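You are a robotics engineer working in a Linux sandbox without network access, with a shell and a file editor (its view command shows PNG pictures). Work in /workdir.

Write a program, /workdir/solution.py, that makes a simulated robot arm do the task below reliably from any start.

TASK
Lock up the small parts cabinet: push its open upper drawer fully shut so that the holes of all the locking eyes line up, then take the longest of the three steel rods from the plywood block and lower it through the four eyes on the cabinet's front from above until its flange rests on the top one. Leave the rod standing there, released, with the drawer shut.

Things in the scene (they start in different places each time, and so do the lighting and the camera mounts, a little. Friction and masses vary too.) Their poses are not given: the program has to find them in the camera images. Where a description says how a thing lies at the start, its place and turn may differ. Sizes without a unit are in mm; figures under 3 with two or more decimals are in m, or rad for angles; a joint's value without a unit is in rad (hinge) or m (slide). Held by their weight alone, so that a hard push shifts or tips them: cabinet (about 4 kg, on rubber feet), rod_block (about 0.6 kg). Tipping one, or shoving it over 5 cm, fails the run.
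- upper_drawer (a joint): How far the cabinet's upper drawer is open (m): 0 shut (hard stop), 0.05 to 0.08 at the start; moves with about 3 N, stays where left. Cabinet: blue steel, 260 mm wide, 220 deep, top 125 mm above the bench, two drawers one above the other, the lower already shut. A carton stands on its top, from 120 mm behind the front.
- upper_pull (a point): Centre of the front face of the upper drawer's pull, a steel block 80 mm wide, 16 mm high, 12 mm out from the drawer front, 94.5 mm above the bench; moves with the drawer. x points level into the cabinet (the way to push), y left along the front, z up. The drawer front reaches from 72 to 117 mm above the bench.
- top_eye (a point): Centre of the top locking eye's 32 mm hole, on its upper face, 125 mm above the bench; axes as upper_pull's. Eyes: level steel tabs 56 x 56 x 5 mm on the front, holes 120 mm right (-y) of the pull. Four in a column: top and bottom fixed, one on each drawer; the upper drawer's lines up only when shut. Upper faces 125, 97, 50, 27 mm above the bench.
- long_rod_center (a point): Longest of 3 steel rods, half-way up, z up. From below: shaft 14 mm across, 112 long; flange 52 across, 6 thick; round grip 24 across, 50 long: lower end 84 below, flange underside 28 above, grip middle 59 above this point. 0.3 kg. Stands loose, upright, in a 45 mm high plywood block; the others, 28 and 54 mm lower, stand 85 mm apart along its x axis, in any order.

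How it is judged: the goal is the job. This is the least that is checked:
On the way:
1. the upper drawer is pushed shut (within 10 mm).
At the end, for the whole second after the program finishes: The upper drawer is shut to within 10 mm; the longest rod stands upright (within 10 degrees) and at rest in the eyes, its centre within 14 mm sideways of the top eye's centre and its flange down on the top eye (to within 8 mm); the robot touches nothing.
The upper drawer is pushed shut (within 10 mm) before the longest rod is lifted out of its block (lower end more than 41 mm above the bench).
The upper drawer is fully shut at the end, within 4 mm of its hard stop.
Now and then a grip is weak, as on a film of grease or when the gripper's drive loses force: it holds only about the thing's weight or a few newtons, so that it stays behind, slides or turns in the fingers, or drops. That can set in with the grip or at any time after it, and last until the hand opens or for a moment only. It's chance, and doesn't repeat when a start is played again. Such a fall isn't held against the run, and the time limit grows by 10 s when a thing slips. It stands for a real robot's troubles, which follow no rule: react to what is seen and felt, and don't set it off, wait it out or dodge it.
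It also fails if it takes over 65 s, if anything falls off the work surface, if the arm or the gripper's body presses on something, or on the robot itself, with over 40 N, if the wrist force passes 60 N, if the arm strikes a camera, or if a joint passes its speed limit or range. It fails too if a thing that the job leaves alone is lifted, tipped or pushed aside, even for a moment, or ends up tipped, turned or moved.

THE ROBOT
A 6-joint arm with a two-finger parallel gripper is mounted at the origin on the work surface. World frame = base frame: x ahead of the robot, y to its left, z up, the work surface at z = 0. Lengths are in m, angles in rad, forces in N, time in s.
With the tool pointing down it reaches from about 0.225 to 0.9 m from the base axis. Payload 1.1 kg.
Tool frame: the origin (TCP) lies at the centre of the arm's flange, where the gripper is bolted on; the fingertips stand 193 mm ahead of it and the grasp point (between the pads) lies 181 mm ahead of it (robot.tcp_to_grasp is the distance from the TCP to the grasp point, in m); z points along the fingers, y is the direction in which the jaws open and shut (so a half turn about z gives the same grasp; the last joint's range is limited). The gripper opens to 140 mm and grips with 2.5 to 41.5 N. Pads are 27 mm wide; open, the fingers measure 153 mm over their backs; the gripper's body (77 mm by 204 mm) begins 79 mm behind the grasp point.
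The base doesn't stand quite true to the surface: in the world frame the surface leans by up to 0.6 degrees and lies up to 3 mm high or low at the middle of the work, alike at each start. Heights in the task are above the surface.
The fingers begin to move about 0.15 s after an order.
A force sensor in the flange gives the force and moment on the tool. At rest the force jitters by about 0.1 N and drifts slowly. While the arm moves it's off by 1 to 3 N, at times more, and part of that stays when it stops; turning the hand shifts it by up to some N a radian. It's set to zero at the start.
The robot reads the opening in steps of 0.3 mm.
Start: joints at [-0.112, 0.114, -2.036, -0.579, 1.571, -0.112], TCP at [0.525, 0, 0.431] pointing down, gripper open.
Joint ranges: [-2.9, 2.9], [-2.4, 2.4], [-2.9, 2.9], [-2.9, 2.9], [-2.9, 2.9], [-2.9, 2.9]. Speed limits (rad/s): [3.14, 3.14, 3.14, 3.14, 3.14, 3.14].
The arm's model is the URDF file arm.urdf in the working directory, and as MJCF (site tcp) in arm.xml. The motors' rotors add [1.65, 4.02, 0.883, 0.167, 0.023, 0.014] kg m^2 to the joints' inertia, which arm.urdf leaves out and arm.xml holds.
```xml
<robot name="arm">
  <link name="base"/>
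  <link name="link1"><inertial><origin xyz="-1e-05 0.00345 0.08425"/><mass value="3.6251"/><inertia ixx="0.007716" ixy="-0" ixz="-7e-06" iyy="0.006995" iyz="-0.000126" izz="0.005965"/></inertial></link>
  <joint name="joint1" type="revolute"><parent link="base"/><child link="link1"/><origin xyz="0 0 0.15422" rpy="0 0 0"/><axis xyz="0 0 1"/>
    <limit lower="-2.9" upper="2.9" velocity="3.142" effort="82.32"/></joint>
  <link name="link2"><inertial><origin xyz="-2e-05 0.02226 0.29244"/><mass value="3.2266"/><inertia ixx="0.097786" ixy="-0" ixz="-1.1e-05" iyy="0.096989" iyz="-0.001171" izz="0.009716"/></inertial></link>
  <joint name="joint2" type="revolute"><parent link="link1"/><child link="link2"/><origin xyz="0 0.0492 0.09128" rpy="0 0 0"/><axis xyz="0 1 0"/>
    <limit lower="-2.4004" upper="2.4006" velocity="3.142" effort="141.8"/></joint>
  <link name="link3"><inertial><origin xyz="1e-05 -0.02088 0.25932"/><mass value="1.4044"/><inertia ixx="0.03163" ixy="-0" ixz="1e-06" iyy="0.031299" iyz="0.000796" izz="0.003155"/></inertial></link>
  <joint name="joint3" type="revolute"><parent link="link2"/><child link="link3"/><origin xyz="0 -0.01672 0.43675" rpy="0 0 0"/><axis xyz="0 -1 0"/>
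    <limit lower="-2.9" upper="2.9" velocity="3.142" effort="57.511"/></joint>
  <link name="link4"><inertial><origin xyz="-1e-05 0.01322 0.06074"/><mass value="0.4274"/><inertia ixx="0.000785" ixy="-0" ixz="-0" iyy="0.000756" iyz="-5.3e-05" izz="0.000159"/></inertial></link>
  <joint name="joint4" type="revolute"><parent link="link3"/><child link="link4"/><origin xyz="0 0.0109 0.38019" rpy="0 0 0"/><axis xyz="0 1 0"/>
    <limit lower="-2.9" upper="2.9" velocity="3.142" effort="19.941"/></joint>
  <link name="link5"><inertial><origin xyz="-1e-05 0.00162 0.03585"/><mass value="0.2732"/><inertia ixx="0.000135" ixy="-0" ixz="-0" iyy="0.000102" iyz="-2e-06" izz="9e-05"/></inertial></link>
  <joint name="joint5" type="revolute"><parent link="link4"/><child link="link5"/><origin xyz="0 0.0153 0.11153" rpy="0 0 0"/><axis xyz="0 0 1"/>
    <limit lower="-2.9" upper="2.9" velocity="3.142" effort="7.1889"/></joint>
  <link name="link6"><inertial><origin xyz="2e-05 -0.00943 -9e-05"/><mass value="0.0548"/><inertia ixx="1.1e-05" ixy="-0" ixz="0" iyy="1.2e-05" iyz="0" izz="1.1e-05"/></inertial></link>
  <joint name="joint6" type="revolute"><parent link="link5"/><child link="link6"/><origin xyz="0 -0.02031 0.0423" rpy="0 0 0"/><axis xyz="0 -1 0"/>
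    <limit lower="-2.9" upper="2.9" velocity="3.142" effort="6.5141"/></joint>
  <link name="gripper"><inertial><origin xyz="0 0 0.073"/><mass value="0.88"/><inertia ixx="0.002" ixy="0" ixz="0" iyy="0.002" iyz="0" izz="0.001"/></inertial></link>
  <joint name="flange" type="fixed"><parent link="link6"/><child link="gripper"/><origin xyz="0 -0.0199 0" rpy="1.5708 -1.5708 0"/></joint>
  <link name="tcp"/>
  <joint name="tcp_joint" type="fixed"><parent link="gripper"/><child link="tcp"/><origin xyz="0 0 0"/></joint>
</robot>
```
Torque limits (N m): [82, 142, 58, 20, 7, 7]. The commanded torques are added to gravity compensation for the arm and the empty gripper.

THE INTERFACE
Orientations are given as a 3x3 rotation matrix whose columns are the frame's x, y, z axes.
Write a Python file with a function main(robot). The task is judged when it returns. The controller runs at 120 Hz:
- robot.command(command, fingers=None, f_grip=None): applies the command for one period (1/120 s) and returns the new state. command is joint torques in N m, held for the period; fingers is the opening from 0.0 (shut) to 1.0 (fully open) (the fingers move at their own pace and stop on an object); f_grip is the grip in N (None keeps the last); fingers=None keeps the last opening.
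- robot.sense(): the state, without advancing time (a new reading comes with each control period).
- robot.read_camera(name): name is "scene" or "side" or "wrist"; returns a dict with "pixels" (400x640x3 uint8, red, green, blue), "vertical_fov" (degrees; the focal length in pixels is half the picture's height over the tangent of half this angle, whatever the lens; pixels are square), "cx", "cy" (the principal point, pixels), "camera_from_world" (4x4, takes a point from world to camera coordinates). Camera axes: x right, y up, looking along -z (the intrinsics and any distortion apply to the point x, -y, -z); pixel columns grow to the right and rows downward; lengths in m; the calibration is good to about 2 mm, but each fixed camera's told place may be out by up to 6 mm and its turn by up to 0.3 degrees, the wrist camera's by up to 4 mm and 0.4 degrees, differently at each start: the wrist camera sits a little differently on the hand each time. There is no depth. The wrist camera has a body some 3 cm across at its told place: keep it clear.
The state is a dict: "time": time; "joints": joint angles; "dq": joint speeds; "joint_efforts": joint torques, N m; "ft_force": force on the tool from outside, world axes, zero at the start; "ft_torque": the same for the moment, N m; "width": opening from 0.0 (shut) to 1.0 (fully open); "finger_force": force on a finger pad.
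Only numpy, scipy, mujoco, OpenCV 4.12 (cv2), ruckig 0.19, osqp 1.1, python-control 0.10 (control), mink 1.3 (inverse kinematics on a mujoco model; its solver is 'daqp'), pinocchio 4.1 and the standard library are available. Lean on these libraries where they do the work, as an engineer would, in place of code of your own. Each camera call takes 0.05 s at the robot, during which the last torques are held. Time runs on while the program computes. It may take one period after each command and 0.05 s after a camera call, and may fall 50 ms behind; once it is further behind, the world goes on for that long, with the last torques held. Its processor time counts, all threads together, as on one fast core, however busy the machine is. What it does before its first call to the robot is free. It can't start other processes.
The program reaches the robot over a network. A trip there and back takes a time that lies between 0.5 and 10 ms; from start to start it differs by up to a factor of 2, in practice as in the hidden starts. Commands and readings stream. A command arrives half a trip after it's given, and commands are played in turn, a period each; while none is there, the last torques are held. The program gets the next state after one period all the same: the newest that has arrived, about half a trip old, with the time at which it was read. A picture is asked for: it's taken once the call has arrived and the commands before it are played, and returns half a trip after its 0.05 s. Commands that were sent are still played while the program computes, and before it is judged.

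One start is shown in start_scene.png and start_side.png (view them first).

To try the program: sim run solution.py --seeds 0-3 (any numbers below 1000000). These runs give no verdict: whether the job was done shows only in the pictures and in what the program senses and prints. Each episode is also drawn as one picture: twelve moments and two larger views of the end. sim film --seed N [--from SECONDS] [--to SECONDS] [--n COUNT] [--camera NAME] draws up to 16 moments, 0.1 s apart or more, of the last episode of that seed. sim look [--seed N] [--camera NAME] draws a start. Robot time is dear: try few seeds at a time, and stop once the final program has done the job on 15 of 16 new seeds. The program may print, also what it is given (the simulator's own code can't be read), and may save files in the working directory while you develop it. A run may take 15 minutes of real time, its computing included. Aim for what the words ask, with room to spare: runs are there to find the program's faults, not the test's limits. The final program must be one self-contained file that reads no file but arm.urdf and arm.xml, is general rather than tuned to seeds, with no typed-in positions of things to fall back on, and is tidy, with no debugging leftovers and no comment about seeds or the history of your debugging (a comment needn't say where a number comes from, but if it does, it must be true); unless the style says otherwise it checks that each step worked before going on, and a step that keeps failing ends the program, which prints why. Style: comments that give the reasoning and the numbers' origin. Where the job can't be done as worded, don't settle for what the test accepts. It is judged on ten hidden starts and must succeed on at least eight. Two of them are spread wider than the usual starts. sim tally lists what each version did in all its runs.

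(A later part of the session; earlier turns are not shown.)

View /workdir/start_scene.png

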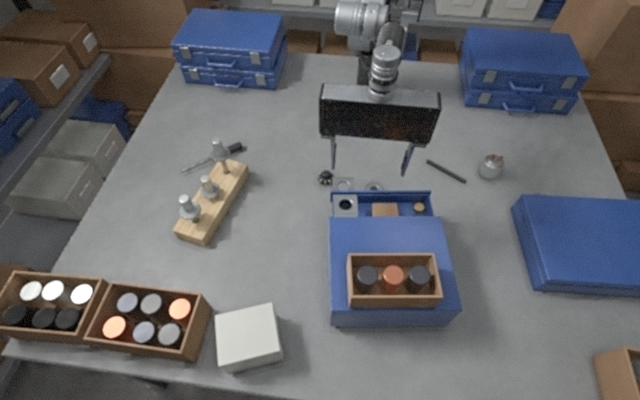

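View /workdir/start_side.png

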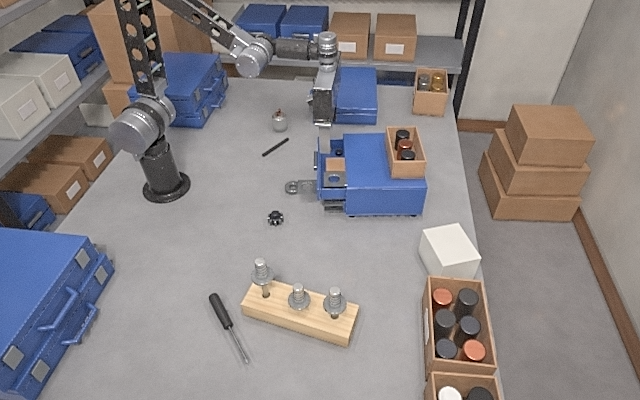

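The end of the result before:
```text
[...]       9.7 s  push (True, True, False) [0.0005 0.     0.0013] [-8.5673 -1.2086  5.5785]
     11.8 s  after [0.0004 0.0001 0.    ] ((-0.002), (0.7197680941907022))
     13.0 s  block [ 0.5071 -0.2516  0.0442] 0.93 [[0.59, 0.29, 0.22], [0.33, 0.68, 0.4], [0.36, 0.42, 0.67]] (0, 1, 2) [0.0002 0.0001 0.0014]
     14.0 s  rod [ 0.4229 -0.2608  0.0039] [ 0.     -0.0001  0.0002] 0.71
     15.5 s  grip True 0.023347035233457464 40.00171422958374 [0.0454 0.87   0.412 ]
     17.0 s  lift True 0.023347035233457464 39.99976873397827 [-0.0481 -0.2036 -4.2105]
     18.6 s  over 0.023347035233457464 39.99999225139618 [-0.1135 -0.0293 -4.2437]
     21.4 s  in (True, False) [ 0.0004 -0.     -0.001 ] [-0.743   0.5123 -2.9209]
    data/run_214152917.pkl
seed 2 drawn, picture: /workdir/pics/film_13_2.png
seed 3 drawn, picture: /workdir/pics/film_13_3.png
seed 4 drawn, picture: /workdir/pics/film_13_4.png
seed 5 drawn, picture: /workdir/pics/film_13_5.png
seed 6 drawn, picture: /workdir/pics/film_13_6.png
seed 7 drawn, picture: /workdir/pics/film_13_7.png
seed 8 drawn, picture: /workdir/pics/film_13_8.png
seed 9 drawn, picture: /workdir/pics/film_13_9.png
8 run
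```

```bash
cd /workdir; cat > dev/pl.py <<'E'
exec(open('dev/t3.py').read())
fs=sys.argv[1:]
rows=[]
for f in fs:
    sh,L=pickle.load(open(f,'rb'))
    rows.append(np.hstack([s['pixels'][100:340,200:440,::-1] for s in sh[8:11]+sh[-2:]]))
    print(f)
    for r in L[(L[:,0]>15.2)&(L[:,0]<21)][::12]:
        print(f"{r[0]:.2f}",fk(r[1:7])(GRASP_Z*Z),r[19:22].round(1),r[22:25].round(3),round(r[25]*140,1),round(r[26],1))
cv2.imwrite('m0.png',cv2.resize(np.vstack(rows),None,fx=1.6,fy=1.6))
E
python dev/pl.py data/run_214126362.pkl data/run_214148414.pkl data/run_214155965.pkl
cat > dev/t5.py <<'E'
exec(open('dev/t3.py').read())
for f in ['data/run_214121464.pkl','data/run_214121831.pkl','data/run_214122126.pkl']:
    sh,L=pickle.load(open(f,'rb')); A=L[(L[:,0]>7)&(L[:,0]<9.4)][::8]; e=fk(A[-1,1:7])(GRASP_Z*Z)
    print([(round(1000*np.linalg.norm(fk(r[1:7])(GRASP_Z*Z)-e)),round(float(r[19]),1)) for r in A])
E
python dev/t5.py
```

View /workdir/m0.png

View /workdir/pics/film_13_4.png

```text
data/run_214126362.pkl
15.21 [ 0.4484 -0.2396  0.136 ] [ 2.1 -1.6 -0. ] [-0.037 -0.051  0.033] 60.1 0.0
15.31 [ 0.4484 -0.2396  0.136 ] [ 2.2 -1.6 -0.3] [-0.053 -0.052  0.038] 51.2 0.0
15.41 [ 0.4484 -0.2396  0.1359] [ 1.9 -1.5  0.1] [-0.047 -0.044  0.022] 31.0 0.0
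15.51 [ 0.4485 -0.2396  0.1359] [ 1.7 -0.9  0.4] [ 0.069 -0.002  0.017] 23.3 40.0
15.61 [ 0.4485 -0.2396  0.1359] [ 1.7 -0.8  0.7] [0.1   0.004 0.027] 23.3 40.0
15.76 [ 0.4485 -0.2396  0.1364] [ 2.  -0.6 -1.6] [ 0.04  -0.011  0.025] 23.7 12.3
15.86 [ 0.4489 -0.2398  0.1432] [ 2.  -1.4 -2.3] [ 0.094 -0.011  0.029] 23.7 12.2
15.96 [ 0.4487 -0.2398  0.1589] [ 1.6 -0.4 -3. ] [0.084 0.003 0.008] 23.7 12.2
16.06 [ 0.4487 -0.2397  0.1786] [ 0.3 -1.7 -1.6] [-0.012 -0.048  0.023] 23.3 12.2
16.16 [ 0.449  -0.2401  0.199 ] [ 1.8 -0.7 -1.1] [-0.007 -0.035  0.024] 4.2 0.0
16.26 [ 0.4488 -0.2399  0.2189] [ 2.2 -1.5 -1. ] [-0.032 -0.057  0.034] 0.6 0.0
16.36 [ 0.4485 -0.2397  0.2385] [ 1.2 -0.7 -1. ] [-0.027 -0.045  0.032] 0.3 0.0
16.46 [ 0.4484 -0.2396  0.2584] [ 1.7 -1.4 -0.3] [-0.048 -0.071  0.023] 0.3 0.0
16.56 [ 0.4485 -0.2397  0.278 ] [ 1.1 -2.5  0.4] [-0.017 -0.038  0.013] 0.3 0.0
16.66 [ 0.4484 -0.2396  0.2915] [ 2.4 -1.2  0.6] [-0.015 -0.063  0.043] 0.3 0.0
16.76 [ 0.4483 -0.2395  0.2956] [ 1.9 -0.9 -0.2] [-0.018 -0.05   0.03 ] 0.3 0.0
16.86 [ 0.4482 -0.2395  0.2957] [ 1.8 -1.  -0.2] [-0.02  -0.064  0.011] 0.3 0.0
17.01 [ 0.4485 -0.2397  0.2961] [ 1.4 -1.1  0.2] [-0.038 -0.044  0.027] 0.3 0.0
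17.11 [ 0.4501 -0.2374  0.2964] [ 0.4 -1.9 -0.2] [-0.081  0.021  0.015] 0.3 0.0
17.21 [ 0.4565 -0.2273  0.2965] [ 1.3 -1.8  1.1] [-0.111 -0.019  0.037] 0.3 0.0
17.31 [ 0.4671 -0.2083  0.2958] [ 0.5 -1.1  1.1] [-0.091 -0.005  0.016] 0.3 0.0
17.41 [ 0.4806 -0.1804  0.2947] [ 1.  -2.3  0. ] [-0.058 -0.039  0.027] 0.3 0.0
17.51 [ 0.4939 -0.1484  0.2939] [1.5 0.4 0.3] [-0.02  -0.05   0.015] 0.3 0.0
17.61 [ 0.5051 -0.1153  0.2931] [ 2.1 -0.6  0.2] [ 0.004 -0.056  0.002] 0.3 0.0
17.71 [ 0.5141 -0.0814  0.2923] [ 1.8  0.4 -0.1] [ 0.003 -0.025 -0.008] 0.3 0.0
17.81 [ 0.5208 -0.0468  0.2915] [ 1.  -0.5  1.9] [ 0.004 -0.044  0.007] 0.3 0.0
17.91 [ 0.5251 -0.0128  0.2908] [ 0.1  2.9 -1.2] [ 0.06  -0.028  0.008] 0.3 0.0
18.01 [0.5269 0.0142 0.2901] [1.5 0.8 0.7] [ 0.06  -0.026  0.005] 0.3 0.0
18.11 [0.5272 0.0312 0.2897] [2.1 2.1 0.6] [ 0.129 -0.026 -0.031] 0.3 0.0
18.21 [0.5271 0.0381 0.2894] [-0.3  0.7 -0.4] [ 0.07   0.002 -0.014] 0.3 0.0
18.31 [0.527  0.0388 0.2894] [ 0.3  0.7 -0.5] [ 0.026 -0.01  -0.008] 0.3 0.0
18.41 [0.527  0.0388 0.2894] [ 0.4  0.3 -0.1] [ 0.009 -0.011  0.003] 0.3 0.0
18.57 [0.5265 0.0409 0.2903] [ 0.3 -0.2 -0. ] [-0.067 -0.062 -0.01 ] 0.3 0.0
18.67 [0.5139 0.0549 0.2862] [0.4 1.6 0.2] [-0.039 -0.078  0.013] 0.3 0.0
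18.77 [0.492  0.0759 0.2783] [ 0.1  1.5 -0.5] [ 0.068  0.023 -0.015] 0.3 0.0
18.87 [0.473  0.0926 0.2719] [-1.   1.9  0.1] [ 0.117  0.098 -0.02 ] 0.3 0.0
18.97 [0.4661 0.0984 0.2696] [0.1 1.2 0. ] [0.056 0.045 0.007] 0.3 0.0
19.07 [0.4657 0.0987 0.2694] [0.5 0.7 0. ] [ 0.023 -0.02  -0.003] 0.3 0.0
data/run_214148414.pkl
15.21 [ 0.397  -0.1889  0.1399] [ 0.7 -0.4  0.3] [-0.033 -0.007  0.03 ] 60.1 0.0
15.31 [ 0.397  -0.1889  0.1399] [ 0.8 -0.4  0.6] [-0.031  0.     0.029] 49.6 0.0
15.41 [ 0.397  -0.1889  0.1398] [1.  0.  0.6] [-0.005 -0.01   0.016] 29.1 0.0
15.51 [ 0.397  -0.1889  0.1398] [ 0.8 -0.1  0.5] [ 0.018 -0.008  0.032] 23.3 40.0
15.61 [ 0.397  -0.1889  0.1398] [ 0.6 -0.1  0.6] [ 0.011 -0.015  0.004] 23.3 40.0
15.76 [ 0.3973 -0.1891  0.1407] [ 0.3 -0.1 -2.1] [ 0.027  0.003 -0.006] 23.7 9.6
15.86 [ 0.3977 -0.1894  0.1484] [ 1.  -1.2 -2.4] [ 0.022 -0.028  0.033] 23.7 9.5
15.96 [ 0.3964 -0.1885  0.1635] [ 0.  -0.8 -4.9] [-0.083 -0.035  0.027] 23.3 40.0
16.06 [ 0.3963 -0.1884  0.1831] [-0.3 -0.3 -3.6] [-0.071 -0.089 -0.009] 23.3 40.0
16.16 [ 0.3967 -0.1887  0.2035] [-0.5 -0.9 -3.5] [-0.036 -0.003  0.036] 23.3 40.0
16.26 [ 0.3967 -0.1887  0.2236] [ 2.1 -1.2 -4.3] [-0.023 -0.031  0.048] 23.3 40.0
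16.36 [ 0.3968 -0.1888  0.2437] [ 0.5 -0.6 -3.9] [-0.016 -0.013  0.026] 23.3 40.0
16.46 [ 0.3968 -0.1888  0.2638] [ 1.  -0.2 -3.8] [-0.031 -0.033  0.024] 23.3 40.0
16.56 [ 0.3969 -0.1889  0.2832] [ 1.5 -0.2 -2.9] [ 0.01  -0.024  0.013] 23.3 40.0
16.66 [ 0.397  -0.1889  0.2961] [ 1.1 -1.  -2.6] [-0.011 -0.021  0.021] 23.3 40.0
16.76 [ 0.3968 -0.1888  0.2996] [ 0.6 -1.4 -3.4] [-0.022 -0.011  0.045] 23.3 40.0
16.86 [ 0.3968 -0.1888  0.2995] [ 0.5 -1.1 -3.6] [-0.041 -0.01   0.032] 23.3 40.0
17.01 [ 0.3968 -0.1888  0.2995] [ 0.4 -1.7 -3.9] [-0.057 -0.017  0.06 ] 23.3 40.0
17.11 [ 0.3988 -0.1863  0.2992] [-0.7 -1.2 -2.9] [-0.139  0.107  0.027] 23.3 40.0
17.21 [ 0.4069 -0.1776  0.2994] [-1.6 -1.5 -3.8] [-0.119  0.095  0.023] 23.3 40.0
17.31 [ 0.4212 -0.162   0.3   ] [-0.5 -1.  -3.3] [-0.166  0.075  0.021] 23.3 40.0
17.41 [ 0.44   -0.1385  0.3005] [ 0.6  1.  -4.9] [-0.064 -0.004  0.023] 23.3 40.0
17.51 [ 0.4587 -0.1106  0.3004] [ 1.8  0.3 -3.8] [-0.042  0.001  0.004] 23.3 40.0
17.61 [ 0.4757 -0.0807  0.3   ] [ 0.6 -1.4 -4.5] [-0.03  -0.03   0.003] 23.3 40.0
17.71 [ 0.4907 -0.0489  0.2993] [ 1.8 -0.4 -4.8] [-0.045 -0.029  0.011] 23.3 40.0
17.81 [ 0.5037 -0.0154  0.2984] [ 0.1 -0.2 -3.6] [-0.022 -0.03  -0.006] 23.3 40.0
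17.91 [0.5141 0.0194 0.2972] [ 0.  -1.4 -2.8] [ 0.074 -0.054  0.028] 23.3 40.0
18.01 [0.521  0.0498 0.296 ] [ 0.4  0.7 -3.5] [ 0.15  -0.057 -0.001] 23.3 40.0
18.11 [0.5245 0.0705 0.295 ] [-0.3  0.  -4. ] [ 0.181 -0.012 -0.022] 23.3 40.0
18.21 [0.5259 0.0807 0.2944] [ 0.3  1.2 -3.5] [ 0.145 -0.     0.003] 23.3 40.0
18.31 [0.526  0.0823 0.2943] [-0.5 -0.3 -2.8] [-0.03   0.047 -0.   ] 23.3 40.0
18.41 [0.526  0.0823 0.2943] [-0.6 -0.3 -2.8] [-0.031  0.03   0.008] 23.3 40.0
18.57 [0.526  0.0823 0.2938] [-0.2 -0.1 -2.6] [-0.026  0.032 -0.008] 23.3 40.0
18.67 [0.5259 0.0823 0.2876] [ 0.2 -0.8 -3.2] [-0.028 -0.001  0.01 ] 23.3 40.0
18.77 [0.5258 0.0823 0.2795] [-0.3  0.  -3.7] [-0.007  0.034 -0.009] 23.3 40.0
18.87 [0.5259 0.0823 0.2717] [-0.8  0.2 -4.1] [ 0.012  0.01  -0.015] 23.3 40.0
18.97 [0.526  0.0823 0.2638] [-0.4 -0.5 -3. ] [-0.044  0.016  0.011] 23.3 40.0
19.07 [0.5259 0.0823 0.2558] [ 0.1  0.8 -3.1] [-0.01   0.012 -0.012] 23.3 40.0
19.17 [0.5258 0.0822 0.2478] [-0.6  0.2 -3.5] [ 0.002  0.003 -0.007] 23.3 40.0
19.27 [0.5258 0.0821 0.2398] [-0.6 -0.1 -4. ] [-0.021  0.015  0.003] 23.3 40.0
19.37 [0.5257 0.082  0.2318] [-0.3 -0.5 -3.4] [-0.028  0.039  0.017] 23.3 40.0
19.47 [0.5256 0.0819 0.2238] [-0.9 -0.4 -3.2] [-0.03   0.045 -0.012] 23.3 40.0
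19.57 [0.5256 0.0819 0.2158] [ 0.2 -0.6 -2.5] [-0.013  0.024  0.002] 23.3 40.0
19.67 [0.5255 0.0818 0.2078] [-0.1  0.4 -2.2] [-0.027  0.024 -0.003] 23.3 40.0
19.77 [0.5254 0.0818 0.1998] [-0.1 -0.7 -3.4] [-0.009  0.032 -0.009] 23.3 40.0
19.87 [0.5254 0.0818 0.1918] [ 1.3  0.3 -4.2] [-0.01   0.019  0.007] 23.3 40.0
19.97 [0.5253 0.0817 0.1838] [-0.   0.3 -3.2] [-0.012  0.017 -0.012] 23.3 40.0
20.07 [0.5252 0.0816 0.1758] [-0.3  1.  -3.6] [ 0.011  0.006 -0.014] 23.3 40.0
20.17 [0.5252 0.0816 0.1678] [-0.1 -0.  -2.8] [-0.012  0.024 -0.01 ] 23.3 40.0
20.27 [0.525  0.0816 0.1608] [-0.6  0.1 -4.3] [-0.013  0.032 -0.023] 23.3 40.0
20.37 [0.5254 0.0816 0.1605] [-2.5 -0.1 -0.2] [-0.001  0.382 -0.02 ] 23.3 40.0
20.47 [0.5258 0.0816 0.1604] [-2.8  0.4  2.3] [ 0.034  0.498 -0.037] 23.3 40.0
20.62 [0.5258 0.0817 0.1604] [-2.7  0.2  1.5] [ 0.062  0.414 -0.021] 23.7 10.0
20.72 [0.5258 0.0817 0.1604] [-3.6  0.2  3.9] [ 0.087  0.616 -0.01 ] 23.7 10.0
20.82 [0.5257 0.0816 0.16  ] [-0.5 -0.5  0.2] [-0.017  0.007 -0.015] 34.2 0.0
20.92 [0.5256 0.0816 0.1597] [-0.4 -0.1  0.6] [-0.002  0.019  0.003] 53.7 0.0
data/run_214155965.pkl
15.21 [ 0.4079 -0.2048  0.1408] [0.9 0.1 0.4] [0.005 0.006 0.001] 51.2 0.0
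15.31 [ 0.4079 -0.2048  0.1407] [0.7 0.2 0.4] [0.01  0.01  0.006] 31.0 0.0
15.41 [ 0.4079 -0.2049  0.1407] [1.4 0.2 0.2] [-0.06  -0.015 -0.008] 23.3 40.0
15.51 [ 0.4079 -0.2049  0.1407] [1.1 0.1 0.7] [-0.066 -0.032 -0.01 ] 23.3 40.0
15.66 [ 0.4078 -0.2049  0.1411] [ 1.3  0.  -3.7] [ 0.001 -0.017 -0.004] 23.3 40.0
15.76 [ 0.4079 -0.2049  0.1477] [ 2.  -0.9 -4.2] [ 0.031  0.001 -0.011] 23.7 20.4
15.86 [ 0.4083 -0.2052  0.1639] [ 1.6 -0.8 -2.3] [ 0.084  0.005 -0.013] 23.7 19.9
15.96 [ 0.4075 -0.2047  0.1828] [ 0.8 -0.7 -4.1] [-0.014  0.021 -0.007] 23.0 40.0
16.06 [ 0.4075 -0.2047  0.2028] [ 1.  -0.7 -3.3] [-0.014 -0.012 -0.014] 23.0 40.0
16.16 [ 0.4078 -0.2048  0.2231] [ 1.5  0.2 -3.6] [ 0.006  0.    -0.002] 23.0 40.0
16.26 [ 0.4078 -0.2048  0.2432] [ 0.6  0.5 -2.6] [-0.001  0.01  -0.014] 23.0 40.0
16.36 [ 0.4077 -0.2048  0.2631] [ 1.4  0.1 -2.8] [ 0.007  0.009 -0.001] 23.0 40.0
16.46 [ 0.4078 -0.2048  0.2827] [ 0.8  1.7 -3.4] [ 0.027  0.014 -0.006] 23.0 40.0
16.56 [ 0.408  -0.2047  0.2964] [ 0.8 -0.9 -2.2] [-0.018 -0.005 -0.005] 23.0 40.0
16.66 [ 0.408  -0.2044  0.3004] [ 1.3 -0.  -3.1] [ 0.001  0.009 -0.009] 23.0 40.0
16.76 [ 0.4079 -0.2043  0.3005] [ 1.5 -0.1 -3.2] [-0.014  0.002 -0.014] 23.0 40.0
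16.91 [ 0.4079 -0.2043  0.3004] [ 0.9 -0.1 -3.2] [0.013 0.003 0.001] 23.0 40.0
17.01 [ 0.4098 -0.2028  0.3005] [ 0.2 -1.1 -2.9] [-0.105  0.116  0.003] 23.0 40.0
17.11 [ 0.4185 -0.1961  0.3009] [ 0.5 -0.1 -1.8] [-0.085  0.11  -0.015] 23.0 40.0
17.21 [ 0.434  -0.1833  0.3014] [-0.6 -0.5 -2. ] [-0.085  0.102  0.007] 23.0 40.0
17.31 [ 0.4555 -0.1636  0.302 ] [ 0.5 -1.5 -2.5] [-0.087  0.024 -0.006] 23.0 40.0
17.41 [ 0.4784 -0.1393  0.3022] [ 2.6  0.3 -1. ] [-0.023 -0.013  0.004] 23.0 40.0
17.51 [ 0.4999 -0.1126  0.3017] [ 1.1 -1.5 -2.6] [-0.035 -0.002 -0.004] 23.0 40.0
17.61 [ 0.5198 -0.0837  0.3006] [ 0.5 -0.6 -2.3] [-0.033 -0.022  0.003] 23.0 40.0
17.71 [ 0.5381 -0.0526  0.2992] [ 2.1  1.9 -2.3] [-0.036 -0.021 -0.014] 23.0 40.0
17.81 [ 0.5543 -0.02    0.2974] [ 1.8  1.  -4.4] [ 0.054 -0.045 -0.006] 23.0 40.0
17.91 [0.5661 0.0086 0.2954] [-0.3  0.4 -3.6] [ 0.124 -0.083  0.008] 23.0 40.0
18.01 [0.573  0.0281 0.294 ] [ 0.6  1.8 -3.1] [ 0.159 -0.049 -0.025] 23.0 40.0
18.11 [0.576  0.0376 0.2932] [ 1.2  0.7 -2.2] [ 0.145 -0.036 -0.003] 23.0 40.0
18.21 [0.5764 0.0389 0.2931] [ 0.8 -0.1 -3.1] [-0.024  0.011 -0.012] 23.0 40.0
18.31 [0.5764 0.0389 0.2931] [ 1.1 -0.1 -2.9] [ 0.007  0.004 -0.013] 23.0 40.0
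18.46 [0.5765 0.0389 0.2927] [ 0.8 -0.5 -2.3] [-0.004  0.027 -0.007] 23.0 40.0
18.56 [0.5767 0.0389 0.2869] [ 1.4 -0.3 -2. ] [ 0.001 -0.012 -0.004] 23.0 40.0
18.66 [0.5764 0.0389 0.2784] [ 1.7 -0.4 -3.6] [-0.01  -0.002 -0.001] 23.0 40.0
18.76 [0.5763 0.0389 0.2705] [ 1.1 -0.4 -3.1] [0.004 0.004 0.002] 23.0 40.0
18.86 [0.5764 0.0389 0.2626] [ 0.9 -0.1 -2.7] [-0.002  0.002 -0.009] 23.0 40.0
18.96 [0.5763 0.0389 0.2545] [ 0.8  0.9 -2.4] [ 0.016  0.011 -0.021] 23.0 40.0
19.06 [0.5762 0.0389 0.2465] [ 0.6  0.6 -2.7] [-0.003  0.005 -0.02 ] 23.0 40.0
19.16 [0.5762 0.0389 0.2385] [ 0.6 -0.2 -2.5] [-0.013  0.005  0.   ] 23.0 40.0
19.26 [0.5761 0.0389 0.2305] [ 0.7  0.7 -2.5] [ 0.013  0.022 -0.007] 23.0 40.0
19.36 [0.5761 0.0387 0.2225] [ 2.   0.  -2.6] [ 0.009  0.019 -0.006] 23.0 40.0
19.46 [0.576  0.0386 0.2145] [ 0.2  0.6 -2.4] [-0.004  0.017 -0.013] 23.0 40.0
19.56 [0.576  0.0386 0.2065] [ 0.9 -0.1 -3.8] [ 0.02   0.003 -0.009] 23.0 40.0
19.66 [0.5759 0.0386 0.1985] [ 0.3  0.6 -2. ] [0.007 0.014 0.01 ] 23.0 40.0
19.76 [0.5758 0.0386 0.1905] [ 0.8 -0.6 -2.8] [-0.012 -0.004 -0.001] 23.0 40.0
19.86 [0.5758 0.0386 0.1825] [ 0.5  0.1 -2.6] [ 0.     0.009 -0.011] 23.0 40.0
19.96 [0.577  0.0385 0.1767] [-14.7   1.   25.8] [0.264 3.2   0.023] 23.0 40.0
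20.06 [0.5782 0.0382 0.1767] [1.9 1.3 3.3] [ 0.113 -0.511 -0.006] 23.0 40.0
20.16 [0.5787 0.0383 0.1766] [-4.2  1.   9.4] [0.158 0.939 0.006] 23.0 40.0
20.32 [0.5788 0.0383 0.1768] [2.8 0.1 2.4] [ 0.124 -0.468  0.002] 23.7 10.0
20.42 [0.5789 0.0383 0.1767] [3.7 0.1 3.8] [ 0.101 -0.622  0.009] 23.7 10.0
20.52 [0.5762 0.0383 0.1741] [ 0.3  0.  -1.2] [-0.01   0.022 -0.013] 33.9 0.0
20.62 [0.5747 0.0384 0.1725] [ 1.1  0.5 -0.4] [-0.005  0.007 -0.025] 53.4 0.0
20.72 [0.5747 0.0384 0.1725] [ 0.8  0.7 -0.4] [-0.004 -0.018 -0.025] 59.2 0.0
20.82 [0.5747 0.0384 0.1725] [ 0.9  0.5 -0.4] [-0.007  0.001 -0.013] 59.8 0.0
20.92 [0.5751 0.0384 0.1763] [ 1.   0.5 -1.4] [-0.004 -0.007 -0.008] 60.1 0.0
[(116, 0.9), (105, -0.2), (94, 0.7), (85, 0.4), (76, -0.2), (69, 0.0), (64, 0.0), (62, 0.8), (61, 0.5), (61, -0.2), (61, 0.0), (61, 0.0), (61, -0.2), (61, -0.4), (59, -1.1), (54, -0.4), (49, -4.2), (44, -3.8), (39, -4.6), (33, -4.4), (28, -3.7), (23, -3.4), (17, -3.5), (13, -1.8), (11, -1.7), (11, -2.2), (10, -3.5), (9, -2.9), (8, -3.5), (6, -2.6), (5, -2.4), (4, -3.0), (2, -3.1), (1, -3.7), (0, -10.8), (0, -8.6)]
[(76, 0.7), (68, -0.3), (62, -0.2), (59, -0.3), (58, 0.4), (58, 0.1), (58, 0.7), (58, 0.6), (58, 0.5), (58, 0.7), (57, -0.5), (53, 0.1), (48, -4.7), (43, -2.7), (38, -1.8), (32, -2.0), (27, -2.4), (22, -1.8), (16, -2.9), (11, -1.5), (9, -1.2), (9, -1.1), (9, -2.4), (7, -2.0), (6, -2.0), (5, -1.7), (4, -1.9), (3, -2.4), (2, -2.0), (2, -2.4), (3, -2.6), (3, -6.6), (3, -6.5), (3, -6.4), (2, 1.1), (0, 1.8)]
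[(107, 0.6), (99, 0.2), (92, 2.1), (86, 0.3), (82, 0.2), (80, -1.5), (80, -0.2), (79, -0.7), (79, -0.7), (79, -0.4), (79, -0.6), (79, -1.0), (77, -1.9), (73, -0.9), (67, -4.6), (63, -3.0), (57, -4.4), (52, -3.8), (46, -3.9), (41, -3.8), (36, -3.7), (30, -2.5), (25, -2.6), (20, -2.9), (14, -2.4), (11, -1.4), (10, -2.5), (10, -3.1), (9, -2.5), (8, -2.6), (7, -3.4), (5, -3.5), (4, -2.8), (3, -2.9), (1, -2.4), (0, -7.3)]
```

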